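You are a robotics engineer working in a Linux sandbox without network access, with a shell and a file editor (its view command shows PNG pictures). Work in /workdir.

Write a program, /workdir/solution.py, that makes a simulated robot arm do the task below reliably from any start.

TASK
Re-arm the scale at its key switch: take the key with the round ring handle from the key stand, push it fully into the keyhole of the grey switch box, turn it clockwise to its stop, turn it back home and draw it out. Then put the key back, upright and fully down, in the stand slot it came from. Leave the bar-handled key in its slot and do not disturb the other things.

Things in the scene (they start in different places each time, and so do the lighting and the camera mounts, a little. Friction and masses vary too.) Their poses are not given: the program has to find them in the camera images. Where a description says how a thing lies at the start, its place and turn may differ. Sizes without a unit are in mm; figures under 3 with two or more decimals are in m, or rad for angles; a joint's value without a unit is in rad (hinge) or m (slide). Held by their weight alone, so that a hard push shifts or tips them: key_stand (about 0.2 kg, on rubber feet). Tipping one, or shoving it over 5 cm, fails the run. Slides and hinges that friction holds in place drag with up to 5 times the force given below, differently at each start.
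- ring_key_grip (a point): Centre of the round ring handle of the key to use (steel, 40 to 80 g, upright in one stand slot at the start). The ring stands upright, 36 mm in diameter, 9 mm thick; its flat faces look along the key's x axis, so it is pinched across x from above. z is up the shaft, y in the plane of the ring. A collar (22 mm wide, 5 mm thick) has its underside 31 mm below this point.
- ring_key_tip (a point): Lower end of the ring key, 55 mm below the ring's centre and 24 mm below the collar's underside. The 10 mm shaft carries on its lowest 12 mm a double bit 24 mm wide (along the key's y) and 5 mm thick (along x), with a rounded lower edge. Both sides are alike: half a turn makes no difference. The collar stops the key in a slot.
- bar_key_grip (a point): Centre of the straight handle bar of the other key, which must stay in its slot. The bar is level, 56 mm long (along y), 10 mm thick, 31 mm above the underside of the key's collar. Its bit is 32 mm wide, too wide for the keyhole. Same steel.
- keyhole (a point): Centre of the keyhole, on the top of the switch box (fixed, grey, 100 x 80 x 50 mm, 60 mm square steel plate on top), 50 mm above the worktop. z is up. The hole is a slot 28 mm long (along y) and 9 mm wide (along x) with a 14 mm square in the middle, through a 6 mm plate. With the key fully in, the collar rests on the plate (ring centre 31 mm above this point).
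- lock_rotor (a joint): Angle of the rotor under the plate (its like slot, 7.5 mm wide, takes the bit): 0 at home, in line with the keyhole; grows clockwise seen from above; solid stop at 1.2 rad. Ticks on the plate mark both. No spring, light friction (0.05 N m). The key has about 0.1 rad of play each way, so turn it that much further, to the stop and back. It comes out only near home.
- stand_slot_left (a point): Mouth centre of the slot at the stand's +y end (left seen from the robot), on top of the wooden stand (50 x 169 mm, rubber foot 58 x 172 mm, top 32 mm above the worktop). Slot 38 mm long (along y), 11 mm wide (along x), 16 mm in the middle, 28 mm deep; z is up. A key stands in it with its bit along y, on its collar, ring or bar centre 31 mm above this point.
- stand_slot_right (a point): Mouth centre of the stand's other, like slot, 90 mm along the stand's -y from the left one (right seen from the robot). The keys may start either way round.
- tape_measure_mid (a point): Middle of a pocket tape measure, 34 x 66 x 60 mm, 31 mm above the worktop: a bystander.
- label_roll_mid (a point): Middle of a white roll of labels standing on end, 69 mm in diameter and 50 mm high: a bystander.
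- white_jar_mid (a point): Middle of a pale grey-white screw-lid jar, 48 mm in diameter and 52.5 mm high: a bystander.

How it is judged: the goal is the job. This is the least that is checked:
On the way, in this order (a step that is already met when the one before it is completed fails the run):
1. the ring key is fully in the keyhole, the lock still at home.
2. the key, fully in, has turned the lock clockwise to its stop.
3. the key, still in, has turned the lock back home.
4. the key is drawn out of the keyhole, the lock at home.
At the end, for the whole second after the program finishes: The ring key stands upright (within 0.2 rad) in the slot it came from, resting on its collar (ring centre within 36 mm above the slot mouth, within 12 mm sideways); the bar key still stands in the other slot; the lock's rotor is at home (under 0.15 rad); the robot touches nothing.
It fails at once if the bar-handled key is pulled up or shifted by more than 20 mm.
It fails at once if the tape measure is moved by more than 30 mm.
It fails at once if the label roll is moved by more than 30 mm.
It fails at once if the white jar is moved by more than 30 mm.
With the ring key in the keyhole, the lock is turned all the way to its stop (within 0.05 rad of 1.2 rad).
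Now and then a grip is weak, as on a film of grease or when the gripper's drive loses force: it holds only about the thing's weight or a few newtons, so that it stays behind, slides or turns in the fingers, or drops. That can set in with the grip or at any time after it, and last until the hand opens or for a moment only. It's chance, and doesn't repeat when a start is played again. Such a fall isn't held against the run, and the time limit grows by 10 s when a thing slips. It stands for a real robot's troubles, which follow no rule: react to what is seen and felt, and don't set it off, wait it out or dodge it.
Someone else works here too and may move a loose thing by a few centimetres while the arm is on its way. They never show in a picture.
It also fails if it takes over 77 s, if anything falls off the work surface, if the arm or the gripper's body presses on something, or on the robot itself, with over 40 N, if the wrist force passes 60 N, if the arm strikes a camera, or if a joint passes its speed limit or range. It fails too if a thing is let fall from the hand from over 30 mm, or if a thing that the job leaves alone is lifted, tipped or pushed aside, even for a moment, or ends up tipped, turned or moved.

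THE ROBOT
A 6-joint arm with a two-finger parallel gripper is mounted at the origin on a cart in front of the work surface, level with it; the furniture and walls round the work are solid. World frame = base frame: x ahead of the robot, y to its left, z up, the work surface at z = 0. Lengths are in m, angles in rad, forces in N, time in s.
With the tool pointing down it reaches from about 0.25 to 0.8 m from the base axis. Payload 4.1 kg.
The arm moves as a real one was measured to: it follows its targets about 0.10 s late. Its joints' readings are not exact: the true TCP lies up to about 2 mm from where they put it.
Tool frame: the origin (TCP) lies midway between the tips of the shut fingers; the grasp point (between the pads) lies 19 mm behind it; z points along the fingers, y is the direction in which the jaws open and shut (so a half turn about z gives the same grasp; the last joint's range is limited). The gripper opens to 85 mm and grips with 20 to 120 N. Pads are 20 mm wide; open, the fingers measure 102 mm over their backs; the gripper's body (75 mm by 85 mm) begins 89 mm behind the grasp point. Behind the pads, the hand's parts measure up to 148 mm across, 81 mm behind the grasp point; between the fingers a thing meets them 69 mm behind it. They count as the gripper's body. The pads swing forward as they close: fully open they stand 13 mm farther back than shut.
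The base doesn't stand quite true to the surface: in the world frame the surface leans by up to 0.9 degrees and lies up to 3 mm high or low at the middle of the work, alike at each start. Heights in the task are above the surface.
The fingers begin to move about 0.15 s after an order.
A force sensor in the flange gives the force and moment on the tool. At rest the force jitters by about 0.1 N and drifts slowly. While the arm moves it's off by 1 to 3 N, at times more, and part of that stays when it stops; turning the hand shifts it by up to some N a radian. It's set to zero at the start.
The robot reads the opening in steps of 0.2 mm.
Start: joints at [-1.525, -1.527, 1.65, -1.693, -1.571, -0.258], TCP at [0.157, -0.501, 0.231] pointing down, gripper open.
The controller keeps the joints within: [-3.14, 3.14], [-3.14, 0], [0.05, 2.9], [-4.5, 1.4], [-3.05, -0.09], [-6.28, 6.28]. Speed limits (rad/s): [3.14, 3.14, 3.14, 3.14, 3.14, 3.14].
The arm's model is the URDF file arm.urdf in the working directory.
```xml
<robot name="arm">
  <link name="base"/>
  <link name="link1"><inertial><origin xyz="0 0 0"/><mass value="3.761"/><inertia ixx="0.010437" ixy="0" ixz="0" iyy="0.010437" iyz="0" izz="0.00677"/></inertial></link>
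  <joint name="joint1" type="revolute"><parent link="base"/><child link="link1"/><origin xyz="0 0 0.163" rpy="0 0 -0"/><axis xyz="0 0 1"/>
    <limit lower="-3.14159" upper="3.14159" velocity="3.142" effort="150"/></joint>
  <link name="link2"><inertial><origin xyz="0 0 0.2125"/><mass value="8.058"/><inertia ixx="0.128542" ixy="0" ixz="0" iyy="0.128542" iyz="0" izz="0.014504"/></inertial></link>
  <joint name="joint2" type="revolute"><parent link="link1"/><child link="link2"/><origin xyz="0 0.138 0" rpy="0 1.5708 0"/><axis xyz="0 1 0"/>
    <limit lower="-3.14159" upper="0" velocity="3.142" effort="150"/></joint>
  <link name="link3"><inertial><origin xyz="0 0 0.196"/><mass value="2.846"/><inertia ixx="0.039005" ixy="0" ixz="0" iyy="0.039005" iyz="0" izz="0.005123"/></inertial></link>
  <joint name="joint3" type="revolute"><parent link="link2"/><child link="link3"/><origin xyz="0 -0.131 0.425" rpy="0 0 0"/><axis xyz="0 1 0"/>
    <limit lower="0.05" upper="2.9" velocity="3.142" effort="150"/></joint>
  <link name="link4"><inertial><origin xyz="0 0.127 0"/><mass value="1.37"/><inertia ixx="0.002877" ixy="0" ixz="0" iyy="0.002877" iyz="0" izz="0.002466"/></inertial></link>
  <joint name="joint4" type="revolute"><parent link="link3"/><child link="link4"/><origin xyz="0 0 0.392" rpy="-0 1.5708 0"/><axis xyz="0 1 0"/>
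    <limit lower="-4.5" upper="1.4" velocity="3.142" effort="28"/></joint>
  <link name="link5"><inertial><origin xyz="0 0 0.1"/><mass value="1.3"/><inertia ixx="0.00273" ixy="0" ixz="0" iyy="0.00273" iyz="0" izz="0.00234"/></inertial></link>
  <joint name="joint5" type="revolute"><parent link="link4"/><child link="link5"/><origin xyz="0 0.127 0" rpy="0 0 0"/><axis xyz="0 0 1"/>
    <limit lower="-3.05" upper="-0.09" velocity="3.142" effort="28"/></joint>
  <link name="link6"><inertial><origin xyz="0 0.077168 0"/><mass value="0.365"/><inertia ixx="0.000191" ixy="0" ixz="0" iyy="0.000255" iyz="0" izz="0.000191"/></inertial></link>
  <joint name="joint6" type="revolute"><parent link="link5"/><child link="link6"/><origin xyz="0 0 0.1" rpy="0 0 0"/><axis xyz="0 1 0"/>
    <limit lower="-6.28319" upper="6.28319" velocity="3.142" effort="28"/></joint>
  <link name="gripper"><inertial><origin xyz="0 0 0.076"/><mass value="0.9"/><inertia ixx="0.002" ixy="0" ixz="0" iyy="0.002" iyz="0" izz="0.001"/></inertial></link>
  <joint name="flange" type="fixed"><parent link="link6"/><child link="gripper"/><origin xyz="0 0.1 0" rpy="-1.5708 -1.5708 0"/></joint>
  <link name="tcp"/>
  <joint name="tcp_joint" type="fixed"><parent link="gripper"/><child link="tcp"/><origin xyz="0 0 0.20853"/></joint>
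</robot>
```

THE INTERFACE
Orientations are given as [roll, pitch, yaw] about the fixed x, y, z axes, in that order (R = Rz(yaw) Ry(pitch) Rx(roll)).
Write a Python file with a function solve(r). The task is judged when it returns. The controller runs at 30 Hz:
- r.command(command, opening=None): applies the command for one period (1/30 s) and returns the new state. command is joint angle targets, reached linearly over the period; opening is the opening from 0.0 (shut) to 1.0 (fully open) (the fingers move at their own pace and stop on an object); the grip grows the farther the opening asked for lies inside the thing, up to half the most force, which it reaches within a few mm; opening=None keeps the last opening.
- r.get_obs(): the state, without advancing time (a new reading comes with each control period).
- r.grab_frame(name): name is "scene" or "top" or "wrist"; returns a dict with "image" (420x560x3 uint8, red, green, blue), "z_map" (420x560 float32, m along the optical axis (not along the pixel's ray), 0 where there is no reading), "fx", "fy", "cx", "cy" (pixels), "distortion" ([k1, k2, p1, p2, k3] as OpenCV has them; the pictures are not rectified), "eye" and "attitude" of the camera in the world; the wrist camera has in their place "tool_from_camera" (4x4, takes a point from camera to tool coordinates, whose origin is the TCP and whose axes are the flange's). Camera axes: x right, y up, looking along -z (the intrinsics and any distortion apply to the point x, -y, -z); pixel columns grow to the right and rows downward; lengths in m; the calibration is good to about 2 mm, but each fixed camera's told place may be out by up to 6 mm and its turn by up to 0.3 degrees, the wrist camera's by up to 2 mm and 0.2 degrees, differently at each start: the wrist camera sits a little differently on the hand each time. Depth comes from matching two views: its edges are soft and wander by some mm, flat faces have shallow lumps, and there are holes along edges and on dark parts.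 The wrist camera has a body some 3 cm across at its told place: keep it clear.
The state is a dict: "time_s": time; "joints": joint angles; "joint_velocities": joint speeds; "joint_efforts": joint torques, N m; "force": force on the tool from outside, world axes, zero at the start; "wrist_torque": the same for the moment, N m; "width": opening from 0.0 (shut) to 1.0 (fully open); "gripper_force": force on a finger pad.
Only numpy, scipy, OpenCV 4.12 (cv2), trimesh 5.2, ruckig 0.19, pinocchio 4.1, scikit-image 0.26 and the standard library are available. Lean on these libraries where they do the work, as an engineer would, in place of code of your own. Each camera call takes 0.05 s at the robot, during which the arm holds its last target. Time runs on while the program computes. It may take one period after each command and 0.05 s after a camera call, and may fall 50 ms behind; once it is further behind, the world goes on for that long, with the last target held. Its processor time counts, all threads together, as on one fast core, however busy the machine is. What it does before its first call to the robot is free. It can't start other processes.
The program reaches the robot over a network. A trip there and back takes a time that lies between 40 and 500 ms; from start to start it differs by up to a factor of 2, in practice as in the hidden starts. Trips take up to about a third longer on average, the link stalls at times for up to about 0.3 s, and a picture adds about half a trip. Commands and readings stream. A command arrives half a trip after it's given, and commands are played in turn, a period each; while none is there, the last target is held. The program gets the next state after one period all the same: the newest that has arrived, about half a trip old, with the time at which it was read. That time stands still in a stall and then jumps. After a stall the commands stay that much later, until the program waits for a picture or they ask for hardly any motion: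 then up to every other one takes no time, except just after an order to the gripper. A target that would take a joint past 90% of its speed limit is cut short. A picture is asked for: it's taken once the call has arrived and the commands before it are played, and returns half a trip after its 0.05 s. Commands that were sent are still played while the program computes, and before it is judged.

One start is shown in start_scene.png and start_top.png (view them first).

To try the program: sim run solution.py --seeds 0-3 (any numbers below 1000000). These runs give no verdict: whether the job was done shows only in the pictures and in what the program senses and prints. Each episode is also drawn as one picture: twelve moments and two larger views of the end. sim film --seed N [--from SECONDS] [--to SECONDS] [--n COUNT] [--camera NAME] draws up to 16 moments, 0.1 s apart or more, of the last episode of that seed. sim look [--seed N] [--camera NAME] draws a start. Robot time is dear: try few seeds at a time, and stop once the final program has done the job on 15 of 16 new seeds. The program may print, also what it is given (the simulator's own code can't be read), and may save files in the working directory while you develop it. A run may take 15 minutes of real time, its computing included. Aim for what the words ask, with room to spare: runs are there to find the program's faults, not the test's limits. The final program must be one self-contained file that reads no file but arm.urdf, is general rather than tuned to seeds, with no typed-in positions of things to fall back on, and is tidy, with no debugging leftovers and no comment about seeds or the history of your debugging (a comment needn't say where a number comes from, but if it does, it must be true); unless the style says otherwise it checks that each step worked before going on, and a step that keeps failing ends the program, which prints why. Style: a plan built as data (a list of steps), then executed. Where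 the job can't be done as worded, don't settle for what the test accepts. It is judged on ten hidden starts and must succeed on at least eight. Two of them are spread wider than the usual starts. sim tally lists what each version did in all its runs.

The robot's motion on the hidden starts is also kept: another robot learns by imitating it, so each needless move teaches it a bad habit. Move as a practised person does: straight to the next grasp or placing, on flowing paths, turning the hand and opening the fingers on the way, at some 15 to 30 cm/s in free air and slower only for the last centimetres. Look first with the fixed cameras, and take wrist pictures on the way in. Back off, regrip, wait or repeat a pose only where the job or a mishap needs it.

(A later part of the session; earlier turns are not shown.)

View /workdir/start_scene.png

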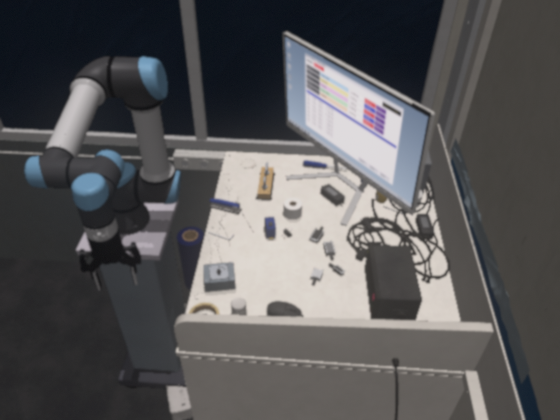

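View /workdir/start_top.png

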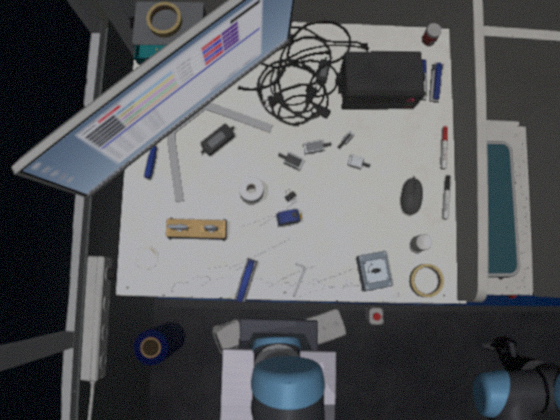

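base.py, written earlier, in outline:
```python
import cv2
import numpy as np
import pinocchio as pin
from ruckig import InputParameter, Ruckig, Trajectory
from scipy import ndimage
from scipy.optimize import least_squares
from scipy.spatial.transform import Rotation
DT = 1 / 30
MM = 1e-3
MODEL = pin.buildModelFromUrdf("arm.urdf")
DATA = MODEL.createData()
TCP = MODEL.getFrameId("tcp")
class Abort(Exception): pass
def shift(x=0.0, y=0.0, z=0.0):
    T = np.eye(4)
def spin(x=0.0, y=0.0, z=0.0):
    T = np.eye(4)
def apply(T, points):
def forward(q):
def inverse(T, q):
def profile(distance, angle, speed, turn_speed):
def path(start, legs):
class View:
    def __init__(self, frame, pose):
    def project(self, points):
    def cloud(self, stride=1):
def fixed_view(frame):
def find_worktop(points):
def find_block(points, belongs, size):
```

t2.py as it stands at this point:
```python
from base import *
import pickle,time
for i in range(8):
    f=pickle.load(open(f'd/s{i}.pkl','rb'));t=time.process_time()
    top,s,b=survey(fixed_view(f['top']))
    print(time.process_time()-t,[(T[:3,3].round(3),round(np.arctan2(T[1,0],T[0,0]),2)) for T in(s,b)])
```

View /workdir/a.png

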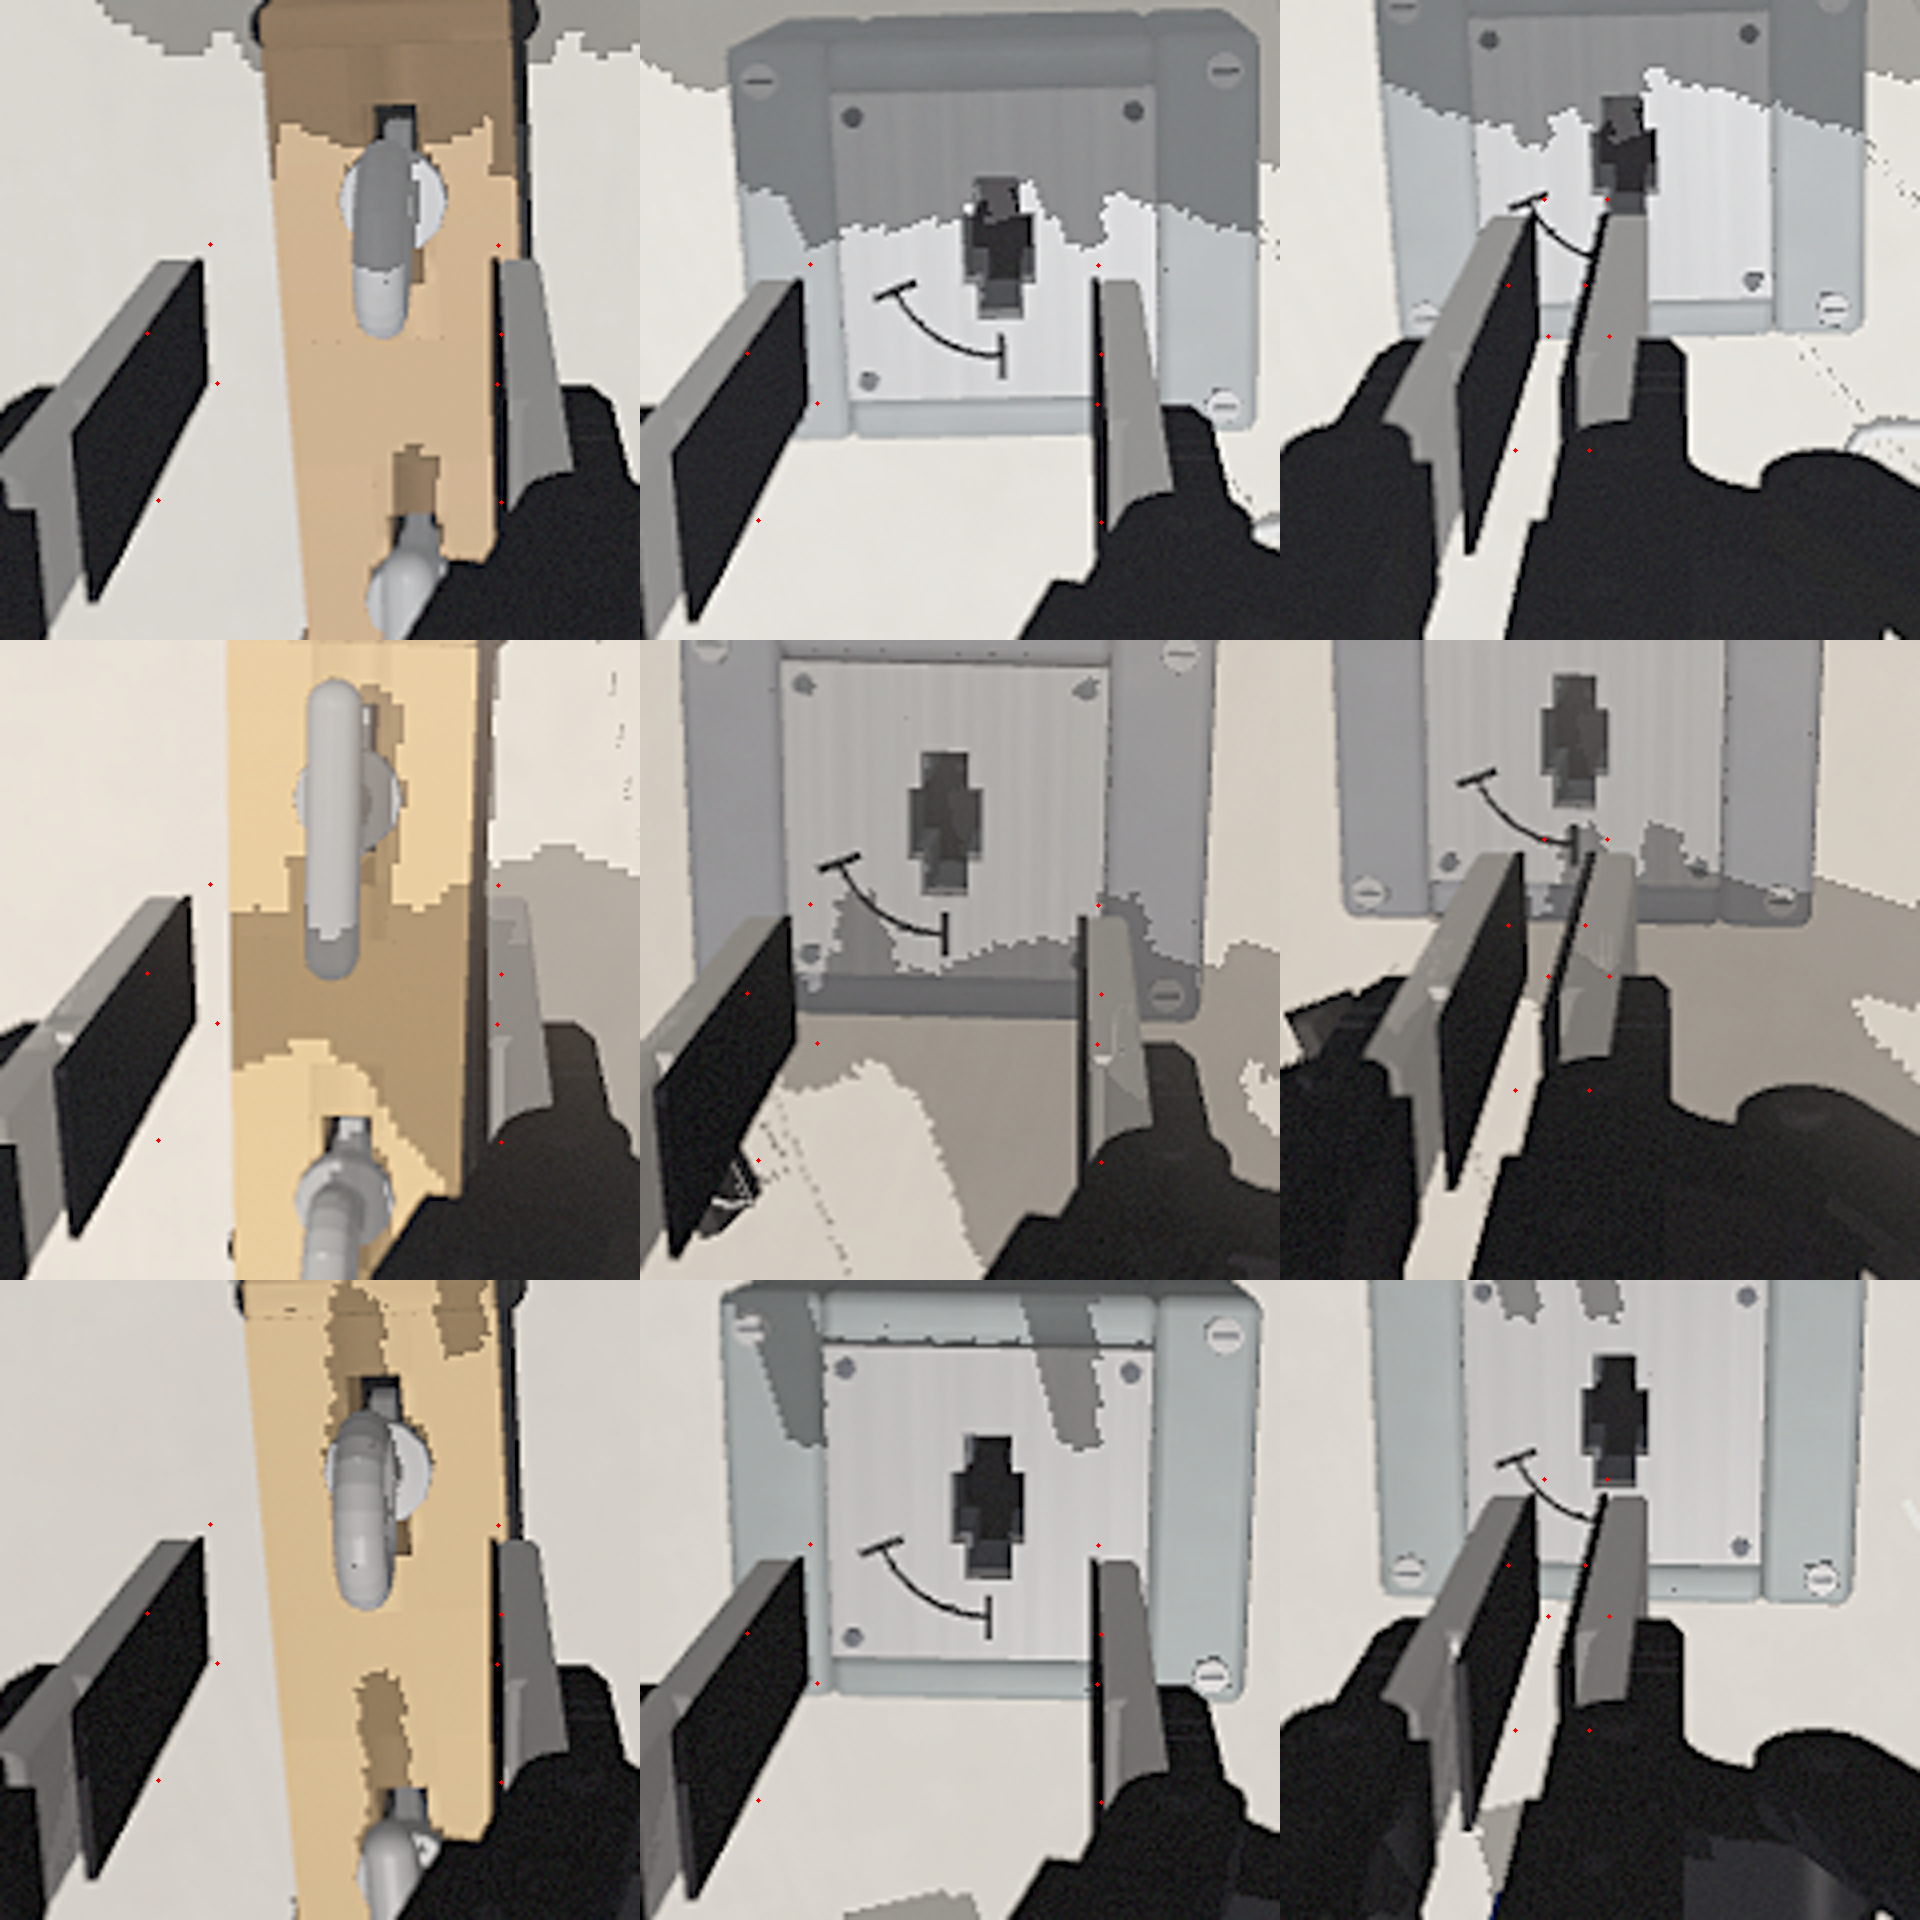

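```bash
cd /workdir; cat >> base.py <<'E'

def outline(corners, step=1.0 * MM, margin=0.8 * MM):
    """Points along a flat polygon's sides, and for each the direction out of the polygon."""
    corners = np.asarray(corners, float)
    following = np.roll(corners, -1, axis=0)
    normal = np.cross(corners, following).sum(axis=0)
    points, outward = [], []
    for a, b in zip(corners, following):
        length = np.linalg.norm(b - a)
        along = np.linspace(margin, length - margin, max(1, int((length - margin) / step)))
        out = np.cross(b - a, normal)
        points += [a + (b - a) * s / length for s in along]
        outward += [out / np.linalg.norm(out)] * len(along)
    return np.array(points), np.array(outward)

def sample(image, pixels):
    return ndimage.map_coordinates(image, [pixels[..., 1], pixels[..., 0]], order=1, mode="nearest")

def fit_outline(view, shade, points, outward, place, count, reaches, contrast):
    x = np.zeros(count)
    for reach in reaches:
        pixels = view.project(apply(place(x), points))
        out = view.project(apply(place(x), points + 0.2 * MM * outward[0])) - pixels
        along = view.project(apply(place(x), points + 0.2 * MM * outward[1])) - pixels
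        normal = along[:, ::-1] * [1, -1] / np.linalg.norm(along, axis=1, keepdims=True)
        normal *= np.sign(np.sum(normal * out, axis=1, keepdims=True))
        offsets = np.arange(-reach, reach + 0.01, 0.125)
        scan = sample(shade, pixels[:, None] + offsets[:, None] * normal[:, None])
        slope = ndimage.gaussian_filter1d(scan, 5, axis=1, order=1, mode="nearest") * 8
        found = slope.max(axis=1) > contrast
        edge = pixels + offsets[slope.argmax(axis=1), None] * normal
        miss = lambda x: np.sum((view.project(apply(place(x), points)) - edge) * normal, axis=1) * found
        x = least_squares(miss, x, loss="cauchy", f_scale=reach / 6, x_scale='jac',max_nfev=15).x
    return place(x), np.mean(found & (np.abs(miss(x)) < 1)), x, edge[found]
E
python3 - <<'E'
s=open('base.py').read()
s=s.replace("points, outward = [], []","points, outward, tang = [], [], []").replace("* len(along)\n    return np.array(points), np.array(outward)","* len(along)\n        tang += [(b-a)/length]*len(along)\n    return np.array([points,outward,tang])")
open('base.py','w').write(s)
E
cat > t5.py <<'E'
from base import *
import pickle
ims=[]
def pads(w,z0=-.013,L=.06,h=.01):
    o=np.concatenate([outline([[h,s*w,z0],[-h,s*w,z0],[-h,s*w,z0-L],[h,s*w,z0-L]]) for s in(-1,1)],1)
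    return o[:,o[0,:,2]>z0-.04]
for i in range(8):
    o=pickle.load(open(f'd/s{i}.pkl','rb'));f=o['wrist']
    v=View(f,f['tool_from_camera']);sh=np.log(f['image'].mean(2)+40)
    O=pads(.0425)
    T,q,x,e=fit_outline(v,sh,O[0],O[1:],lambda x:shift(*x),3,(7,4,3),.05)
    P,c=v.cloud(); 
    print(i,(x*1e3).round(2),q)
    im=cv2.resize(f['image'][220:350,70:390,::-1],None,fx=6,fy=6,interpolation=cv2.INTER_CUBIC);im=(255*(im/255.)**.5).astype('uint8')
    for p in v.project(apply(T,O[0])): cv2.circle(im,tuple(np.round((p-[70,220]+.5)*6-.5).astype(int)),1,(0,0,255),-1)
    ims.append(im)
cv2.imwrite('a.png',np.vstack(ims[:2]))
E
python3 t5.py
```

View /workdir/a.png

```text
0 [ 0.44 -0.37 -2.97] 0.7010309278350515
1 [ 0.04 -2.92 -0.84] 0.7989690721649485
2 [-0.42 -1.29 -0.34] 0.788659793814433
3 [ 0.96 -1.55 -1.42] 0.7938144329896907
4 [ 1.98 -0.89 -1.03] 0.6907216494845361
5 [ 2.44 -1.13  0.11] 0.7938144329896907
6 [ 0.76 -0.99 -2.15] 0.8041237113402062
7 [ 0.52 -1.92 -1.75] 0.6443298969072165
```

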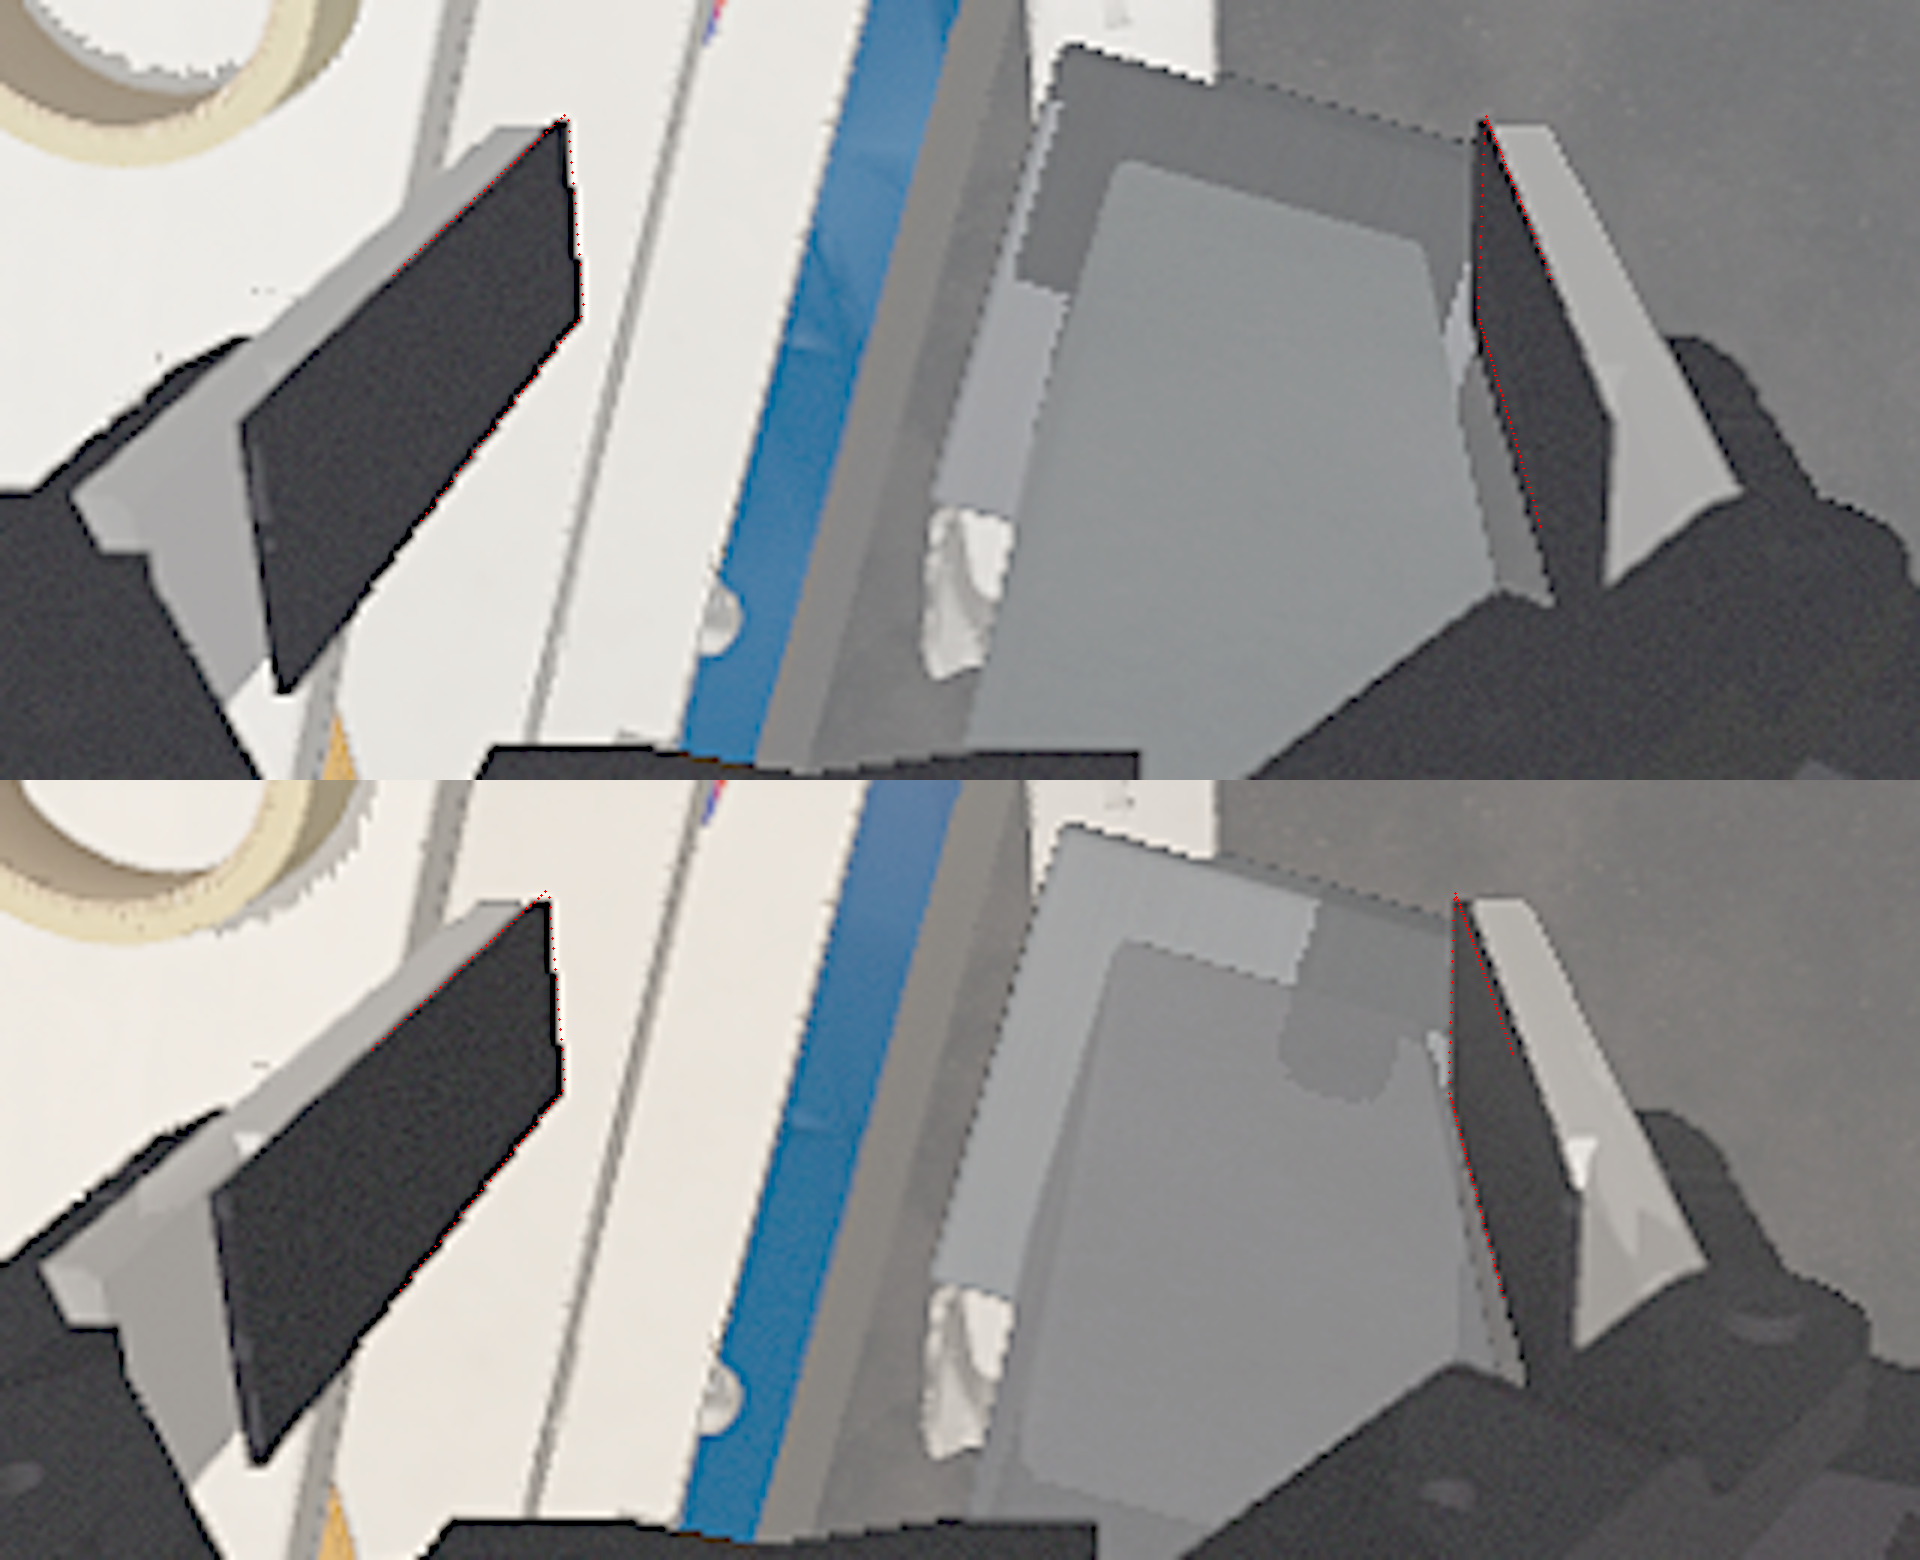

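```bash
cd /workdir; cat > t5.py <<'E'
from base import *
import pickle
def pads(w,t,h,L,z0=-.013):
    o=[]
    for s in(-1,1):
        a=outline([[h,s*w,z0],[-h,s*w,z0],[-h,s*w,z0-.06],[h,s*w,z0-.06]],step=.00101*1.5) if 0 else None
        u=np.linspace(.1,.9,16)[:,None]
        def seg(a,b,out):
            a,b=np.array(a),np.array(b);return np.array([a+(b-a)*u,np.tile(out,(16,1)),np.tile((b-a)/np.linalg.norm(b-a),(16,1))])
        o+=[seg([h,s*w,z0],[-h,s*w,z0],[0,0,1]),seg([-h,s*w,z0],[-h,s*w,z0-.05],[-1,0,0]),seg([h,s*(w+t),z0],[h,s*(w+t),z0-.06],[1,0,0]),seg([h,s*(w+t),z0-L],[-.002,s*(w+t),z0-L],[0,0,-1])]
    return np.concatenate(o,1)
def gen(view,shade,model,x,reaches,contrast):
    for reach in reaches:
        O=model(x);pixels=view.project(O[0]);out=view.project(O[0]+2e-4*O[1])-pixels;along=view.project(O[0]+2e-4*O[2])-pixels
        normal = along[:, ::-1] * [1, -1] / np.linalg.norm(along, axis=1, keepdims=True)
        normal *= np.sign(np.sum(normal * out, axis=1, keepdims=True))
        offsets = np.arange(-reach, reach + 0.01, 0.125)
        scan = sample(shade, pixels[:, None] + offsets[:, None] * normal[:, None])
        slope = ndimage.gaussian_filter1d(scan, 5, axis=1, order=1, mode="nearest") * 8
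        found = slope.max(axis=1) > contrast
        edge = pixels + offsets[slope.argmax(axis=1), None] * normal
        miss = lambda x: np.sum((view.project(model(x)[0]) - edge) * normal, axis=1) * found
        x = least_squares(miss, x, loss="cauchy", f_scale=reach / 6, x_scale='jac').x
    return x,np.std(miss(x))
cal={}
for i in range(8):
    o=pickle.load(open(f'd/s{i}.pkl','rb'));f=o['wrist']
    v=View(f,f['tool_from_camera']);sh=f['image'].mean(2)
    def m(x):
        O=pads(.0425,*(x[3:] if len(x)>3 else (.0015,.01,.064)));O[0]+=x[:3];return O
    x,s=gen(v,sh,m,np.array([0,0,0,.0013,.01,.064]),(7,4,3),5)
    y,s2=gen(v,sh,m,np.zeros(3),(7,4,3),5);cal[i]=y
    P,c=v.cloud();P=P-y
    a=P[(abs(P[:,0])<.006)&(abs(P[:,1]+.0425)<.004)&(P[:,2]<-.025)&(P[:,2]>-.06)]
    print(i,(x*1e3).round(2),s.round(2),(y*1e3).round(2),s2.round(2),np.median(a[:,1]))
H=np.array([[4.5,14],[4.5,7],[7,7],[7,-7],[4.5,-7],[4.5,-14]]);H=np.c_[np.r_[H,-H],np.zeros(12)]*MM;O=outline(H,step=.0007)
for i in range(3):
  o=pickle.load(open(f'd/p{i}.pkl','rb'))
  for c in (0,1):
    for f,ob,q in o['pics'][3:]:
        v=View(f,forward(q)@shift(*(-c*cal[i]))@f['tool_from_camera']);P,_=v.cloud();B=o['box'];P=apply(np.linalg.inv(B),P)
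        P=P[(abs(P[:,:2])<.028).all(1)&(abs(P[:,2])<.015)];B=B@shift(z=np.median(P[:,2]))
        T,qq,x,e=fit_outline(v,f['image'].mean(2),O[0],O[1:],lambda x:B@shift(*x[:2])@spin(z=x[2]),3,(10,6,4,3),5)
        print(i,c,(T[:3,3]*1e3).round(2),x[2].round(3),qq)
E
python3 t5.py
```

```text
0 [-1.08 -1.02 -1.23  1.64  9.66 60.52] 0.21 [-1.08 -0.95  1.82] 0.67 -0.042224992458934796
1 [-0.68 -2.93 -0.92  1.5   9.76 60.94] 0.22 [-0.77 -2.92  2.07] 0.62 -0.04275400653534996
2 [-1.14 -1.28 -0.17  1.4   9.8  61.2 ] 0.19 [-1.3  -1.32  2.8 ] 0.57 -0.04252311686584672
3 [ 0.14 -1.58 -1.37  1.61  9.69 60.73] 0.19 [ 0.15 -1.58  0.96] 0.57 -0.04265276345974494
4 [ 0.53 -1.57  0.93  1.52  9.8  61.  ] 0.2 [ 0.47 -1.54  3.79] 0.62 -0.04263482344827264
5 [ 1.66 -1.13  0.24  1.52  9.73 60.95] 0.18 [ 1.59 -1.1   3.15] 0.63 -0.04303928853020434
6 [-4.000e-02 -1.010e+00 -2.080e+00  1.570e+00  9.690e+00  6.076e+01] 0.19 [-0.11 -0.96  0.9 ] 0.62 -0.043417717343603605
7 [-0.13 -2.1  -1.05  1.85  9.56 60.42] 0.26 [-0.09 -2.1   1.9 ] 0.59 -0.0433292791235052
0 0 [ 409.91 -165.38   56.54] 0.017 0.8469387755102041
0 0 [ 409.71 -165.48   56.34] 0.018 0.9489795918367347
0 0 [ 407.3  -166.25   56.35] 0.028 0.6224489795918368
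0 1 [ 408.66 -166.04   58.38] 0.018 0.8469387755102041
0 1 [ 408.47 -166.14   58.17] 0.018 0.9489795918367347
0 1 [ 406.32 -165.21   58.15] 0.029 0.6326530612244898
1 0 [ 560.12 -121.86   51.89] 0.173 0.3979591836734694
1 0 [ 557.97 -121.69   51.81] -0.012 0.22448979591836735
1 0 [ 555.74 -126.01   51.8 ] -0.102 0.2857142857142857
1 1 [ 557.77 -123.7    54.07] 0.179 0.3979591836734694
1 1 [ 557.65 -124.08   53.92] 0.222 0.3673469387755102
1 1 [ 559.06 -121.51   53.84] -0.222 0.5102040816326531
2 0 [ 450.26 -146.36   51.99] -0.013 1.0
2 0 [ 450.22 -146.19   52.  ] -0.011 1.0
2 0 [ 449.95 -148.86   51.97] -0.023 0.7653061224489796
2 1 [ 448.67 -147.25   54.79] -0.012 1.0
2 1 [ 451.77 -139.79   54.69] -0.265 0.42857142857142855
2 1 [ 452.25 -140.36   54.67] -0.229 0.35714285714285715
```

```bash
cd /workdir; python3 - <<'E'
s=open('t5.py').read()
s=s.replace("(.0015,.01,.064)","(.0015,.00975,.0609)")
s=s.replace("        T,qq,x,e=","""        g=np.mgrid[-60:61,-60:61]*.0005;G=np.stack([g[0],g[1],0*g[0]],-1);R=sample(np.log(f['image'].mean(2)+10),v.project(apply(B,G))).astype('f4')
        a,b=abs(g[:,24:-24,24:-24]);k=(((a<.0045)&(b<.014))|((a<.007)&(b<.007))).astype('f4')
        _,_,loc,_=cv2.minMaxLoc(cv2.matchTemplate(R,k,cv2.TM_CCOEFF_NORMED));B=B@shift((loc[1]-24)*.0005,(loc[0]-24)*.0005)
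        T,qq,x,e=""").replace("(10,6,4,3),5)\n        print","(3,2,2),5)\n        print").replace("fit_outline(v,f['image'].mean(2)","fit_outline(v,f['image'].mean(2)")
open('t5.py','w').write(s)
E
python3 t5.py
```

```text
0 [-1.08 -1.02 -1.23  1.64  9.66 60.52] 0.21 [-0.99 -0.99 -1.21] 0.22 -0.04214543023555903
1 [-0.68 -2.93 -0.92  1.5   9.76 60.94] 0.22 [-0.68 -2.93 -0.95] 0.21 -0.042706534893523336
2 [-1.14 -1.28 -0.17  1.4   9.8  61.2 ] 0.19 [-1.2  -1.31 -0.22] 0.19 -0.04255629848992859
3 [ 0.14 -1.58 -1.37  1.61  9.69 60.73] 0.19 [ 0.22 -1.55 -1.46] 0.2 -0.042661912767234786
4 [ 0.53 -1.57  0.93  1.52  9.8  61.  ] 0.2 [ 0.57 -1.57  0.79] 0.2 -0.04261189267141768
5 [ 1.66 -1.13  0.24  1.52  9.73 60.95] 0.18 [ 1.68 -1.12  0.15] 0.18 -0.043049836125956746
6 [-4.000e-02 -1.010e+00 -2.080e+00  1.570e+00  9.690e+00  6.076e+01] 0.19 [-0.   -0.98 -2.1 ] 0.2 -0.04336867374307709
7 [-0.13 -2.1  -1.05  1.85  9.56 60.42] 0.26 [-0.01 -2.12 -1.11] 0.2 -0.043305177696749166
0 0 [ 409.93 -165.35   56.54] 0.02 0.8673469387755102
0 0 [ 409.77 -165.5    56.34] 0.024 0.9795918367346939
0 0 [ 407.29 -166.15   56.35] 0.027 0.6530612244897959
0 1 [ 408.66 -165.96   55.35] 0.02 0.8673469387755102
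0 1 [ 408.5  -166.11   55.14] 0.024 0.9795918367346939
0 1 [ 406.4  -165.03   55.13] 0.025 0.6020408163265306
1 0 [ 562.7  -127.53   51.91] -0.023 1.0
1 0 [ 562.57 -127.49   51.81] -0.021 1.0
1 0 [ 562.55 -131.51   51.77] -0.021 0.9489795918367347
1 1 [ 560.16 -129.2    51.08] -0.022 1.0
1 1 [ 560.03 -129.15   50.94] -0.021 1.0
1 1 [ 560.28 -129.55   50.89] -0.021 0.9285714285714286
2 0 [ 450.28 -146.36   51.99] -0.012 1.0
2 0 [ 450.22 -146.2    52.  ] -0.01 1.0
2 0 [ 450.07 -148.9    51.97] -0.015 0.9693877551020408
2 1 [ 448.7  -147.19   51.78] -0.012 1.0
2 1 [ 448.64 -147.01   51.76] -0.01 1.0
2 1 [ 448.86 -147.6    51.74] -0.014 0.9693877551020408
```

```bash
cd /workdir; python3 - <<'E'
s=open('t5.py').read()
s=s.replace("        print(i,c,(T","""        if c:
            g=np.mgrid[-300:301,-300:301]*.00018;G=np.stack([g[0],g[1],0*g[0]],-1);px=v.project(apply(T,G)).astype('f4');im=cv2.remap(f['image'][...,::-1].copy(),px[...,0],px[...,1],cv2.INTER_CUBIC)
            im=(255*(im/255.)**.7).astype('uint8')
            for PP in (H[:,:2],np.array([[1,1],[1,-1],[-1,-1],[-1,1]])*.03,np.array([[1,1],[1,-1],[-1,-1],[-1,1]])*[.05,.04]):cv2.polylines(im,[np.round(PP[:,::-1]/.00018+300).astype('i4')],True,(0,0,255))
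            ims.append(im)
        print(i,c,(T""").replace("cal={}","cal={};ims=[]")+"cv2.imwrite('a.png',np.vstack([np.hstack(ims[i:i+3]) for i in(0,3,6)]))\n"
open('t6.py','w').write(s)
E
python3 t6.py >/dev/null
```

View /workdir/a.png

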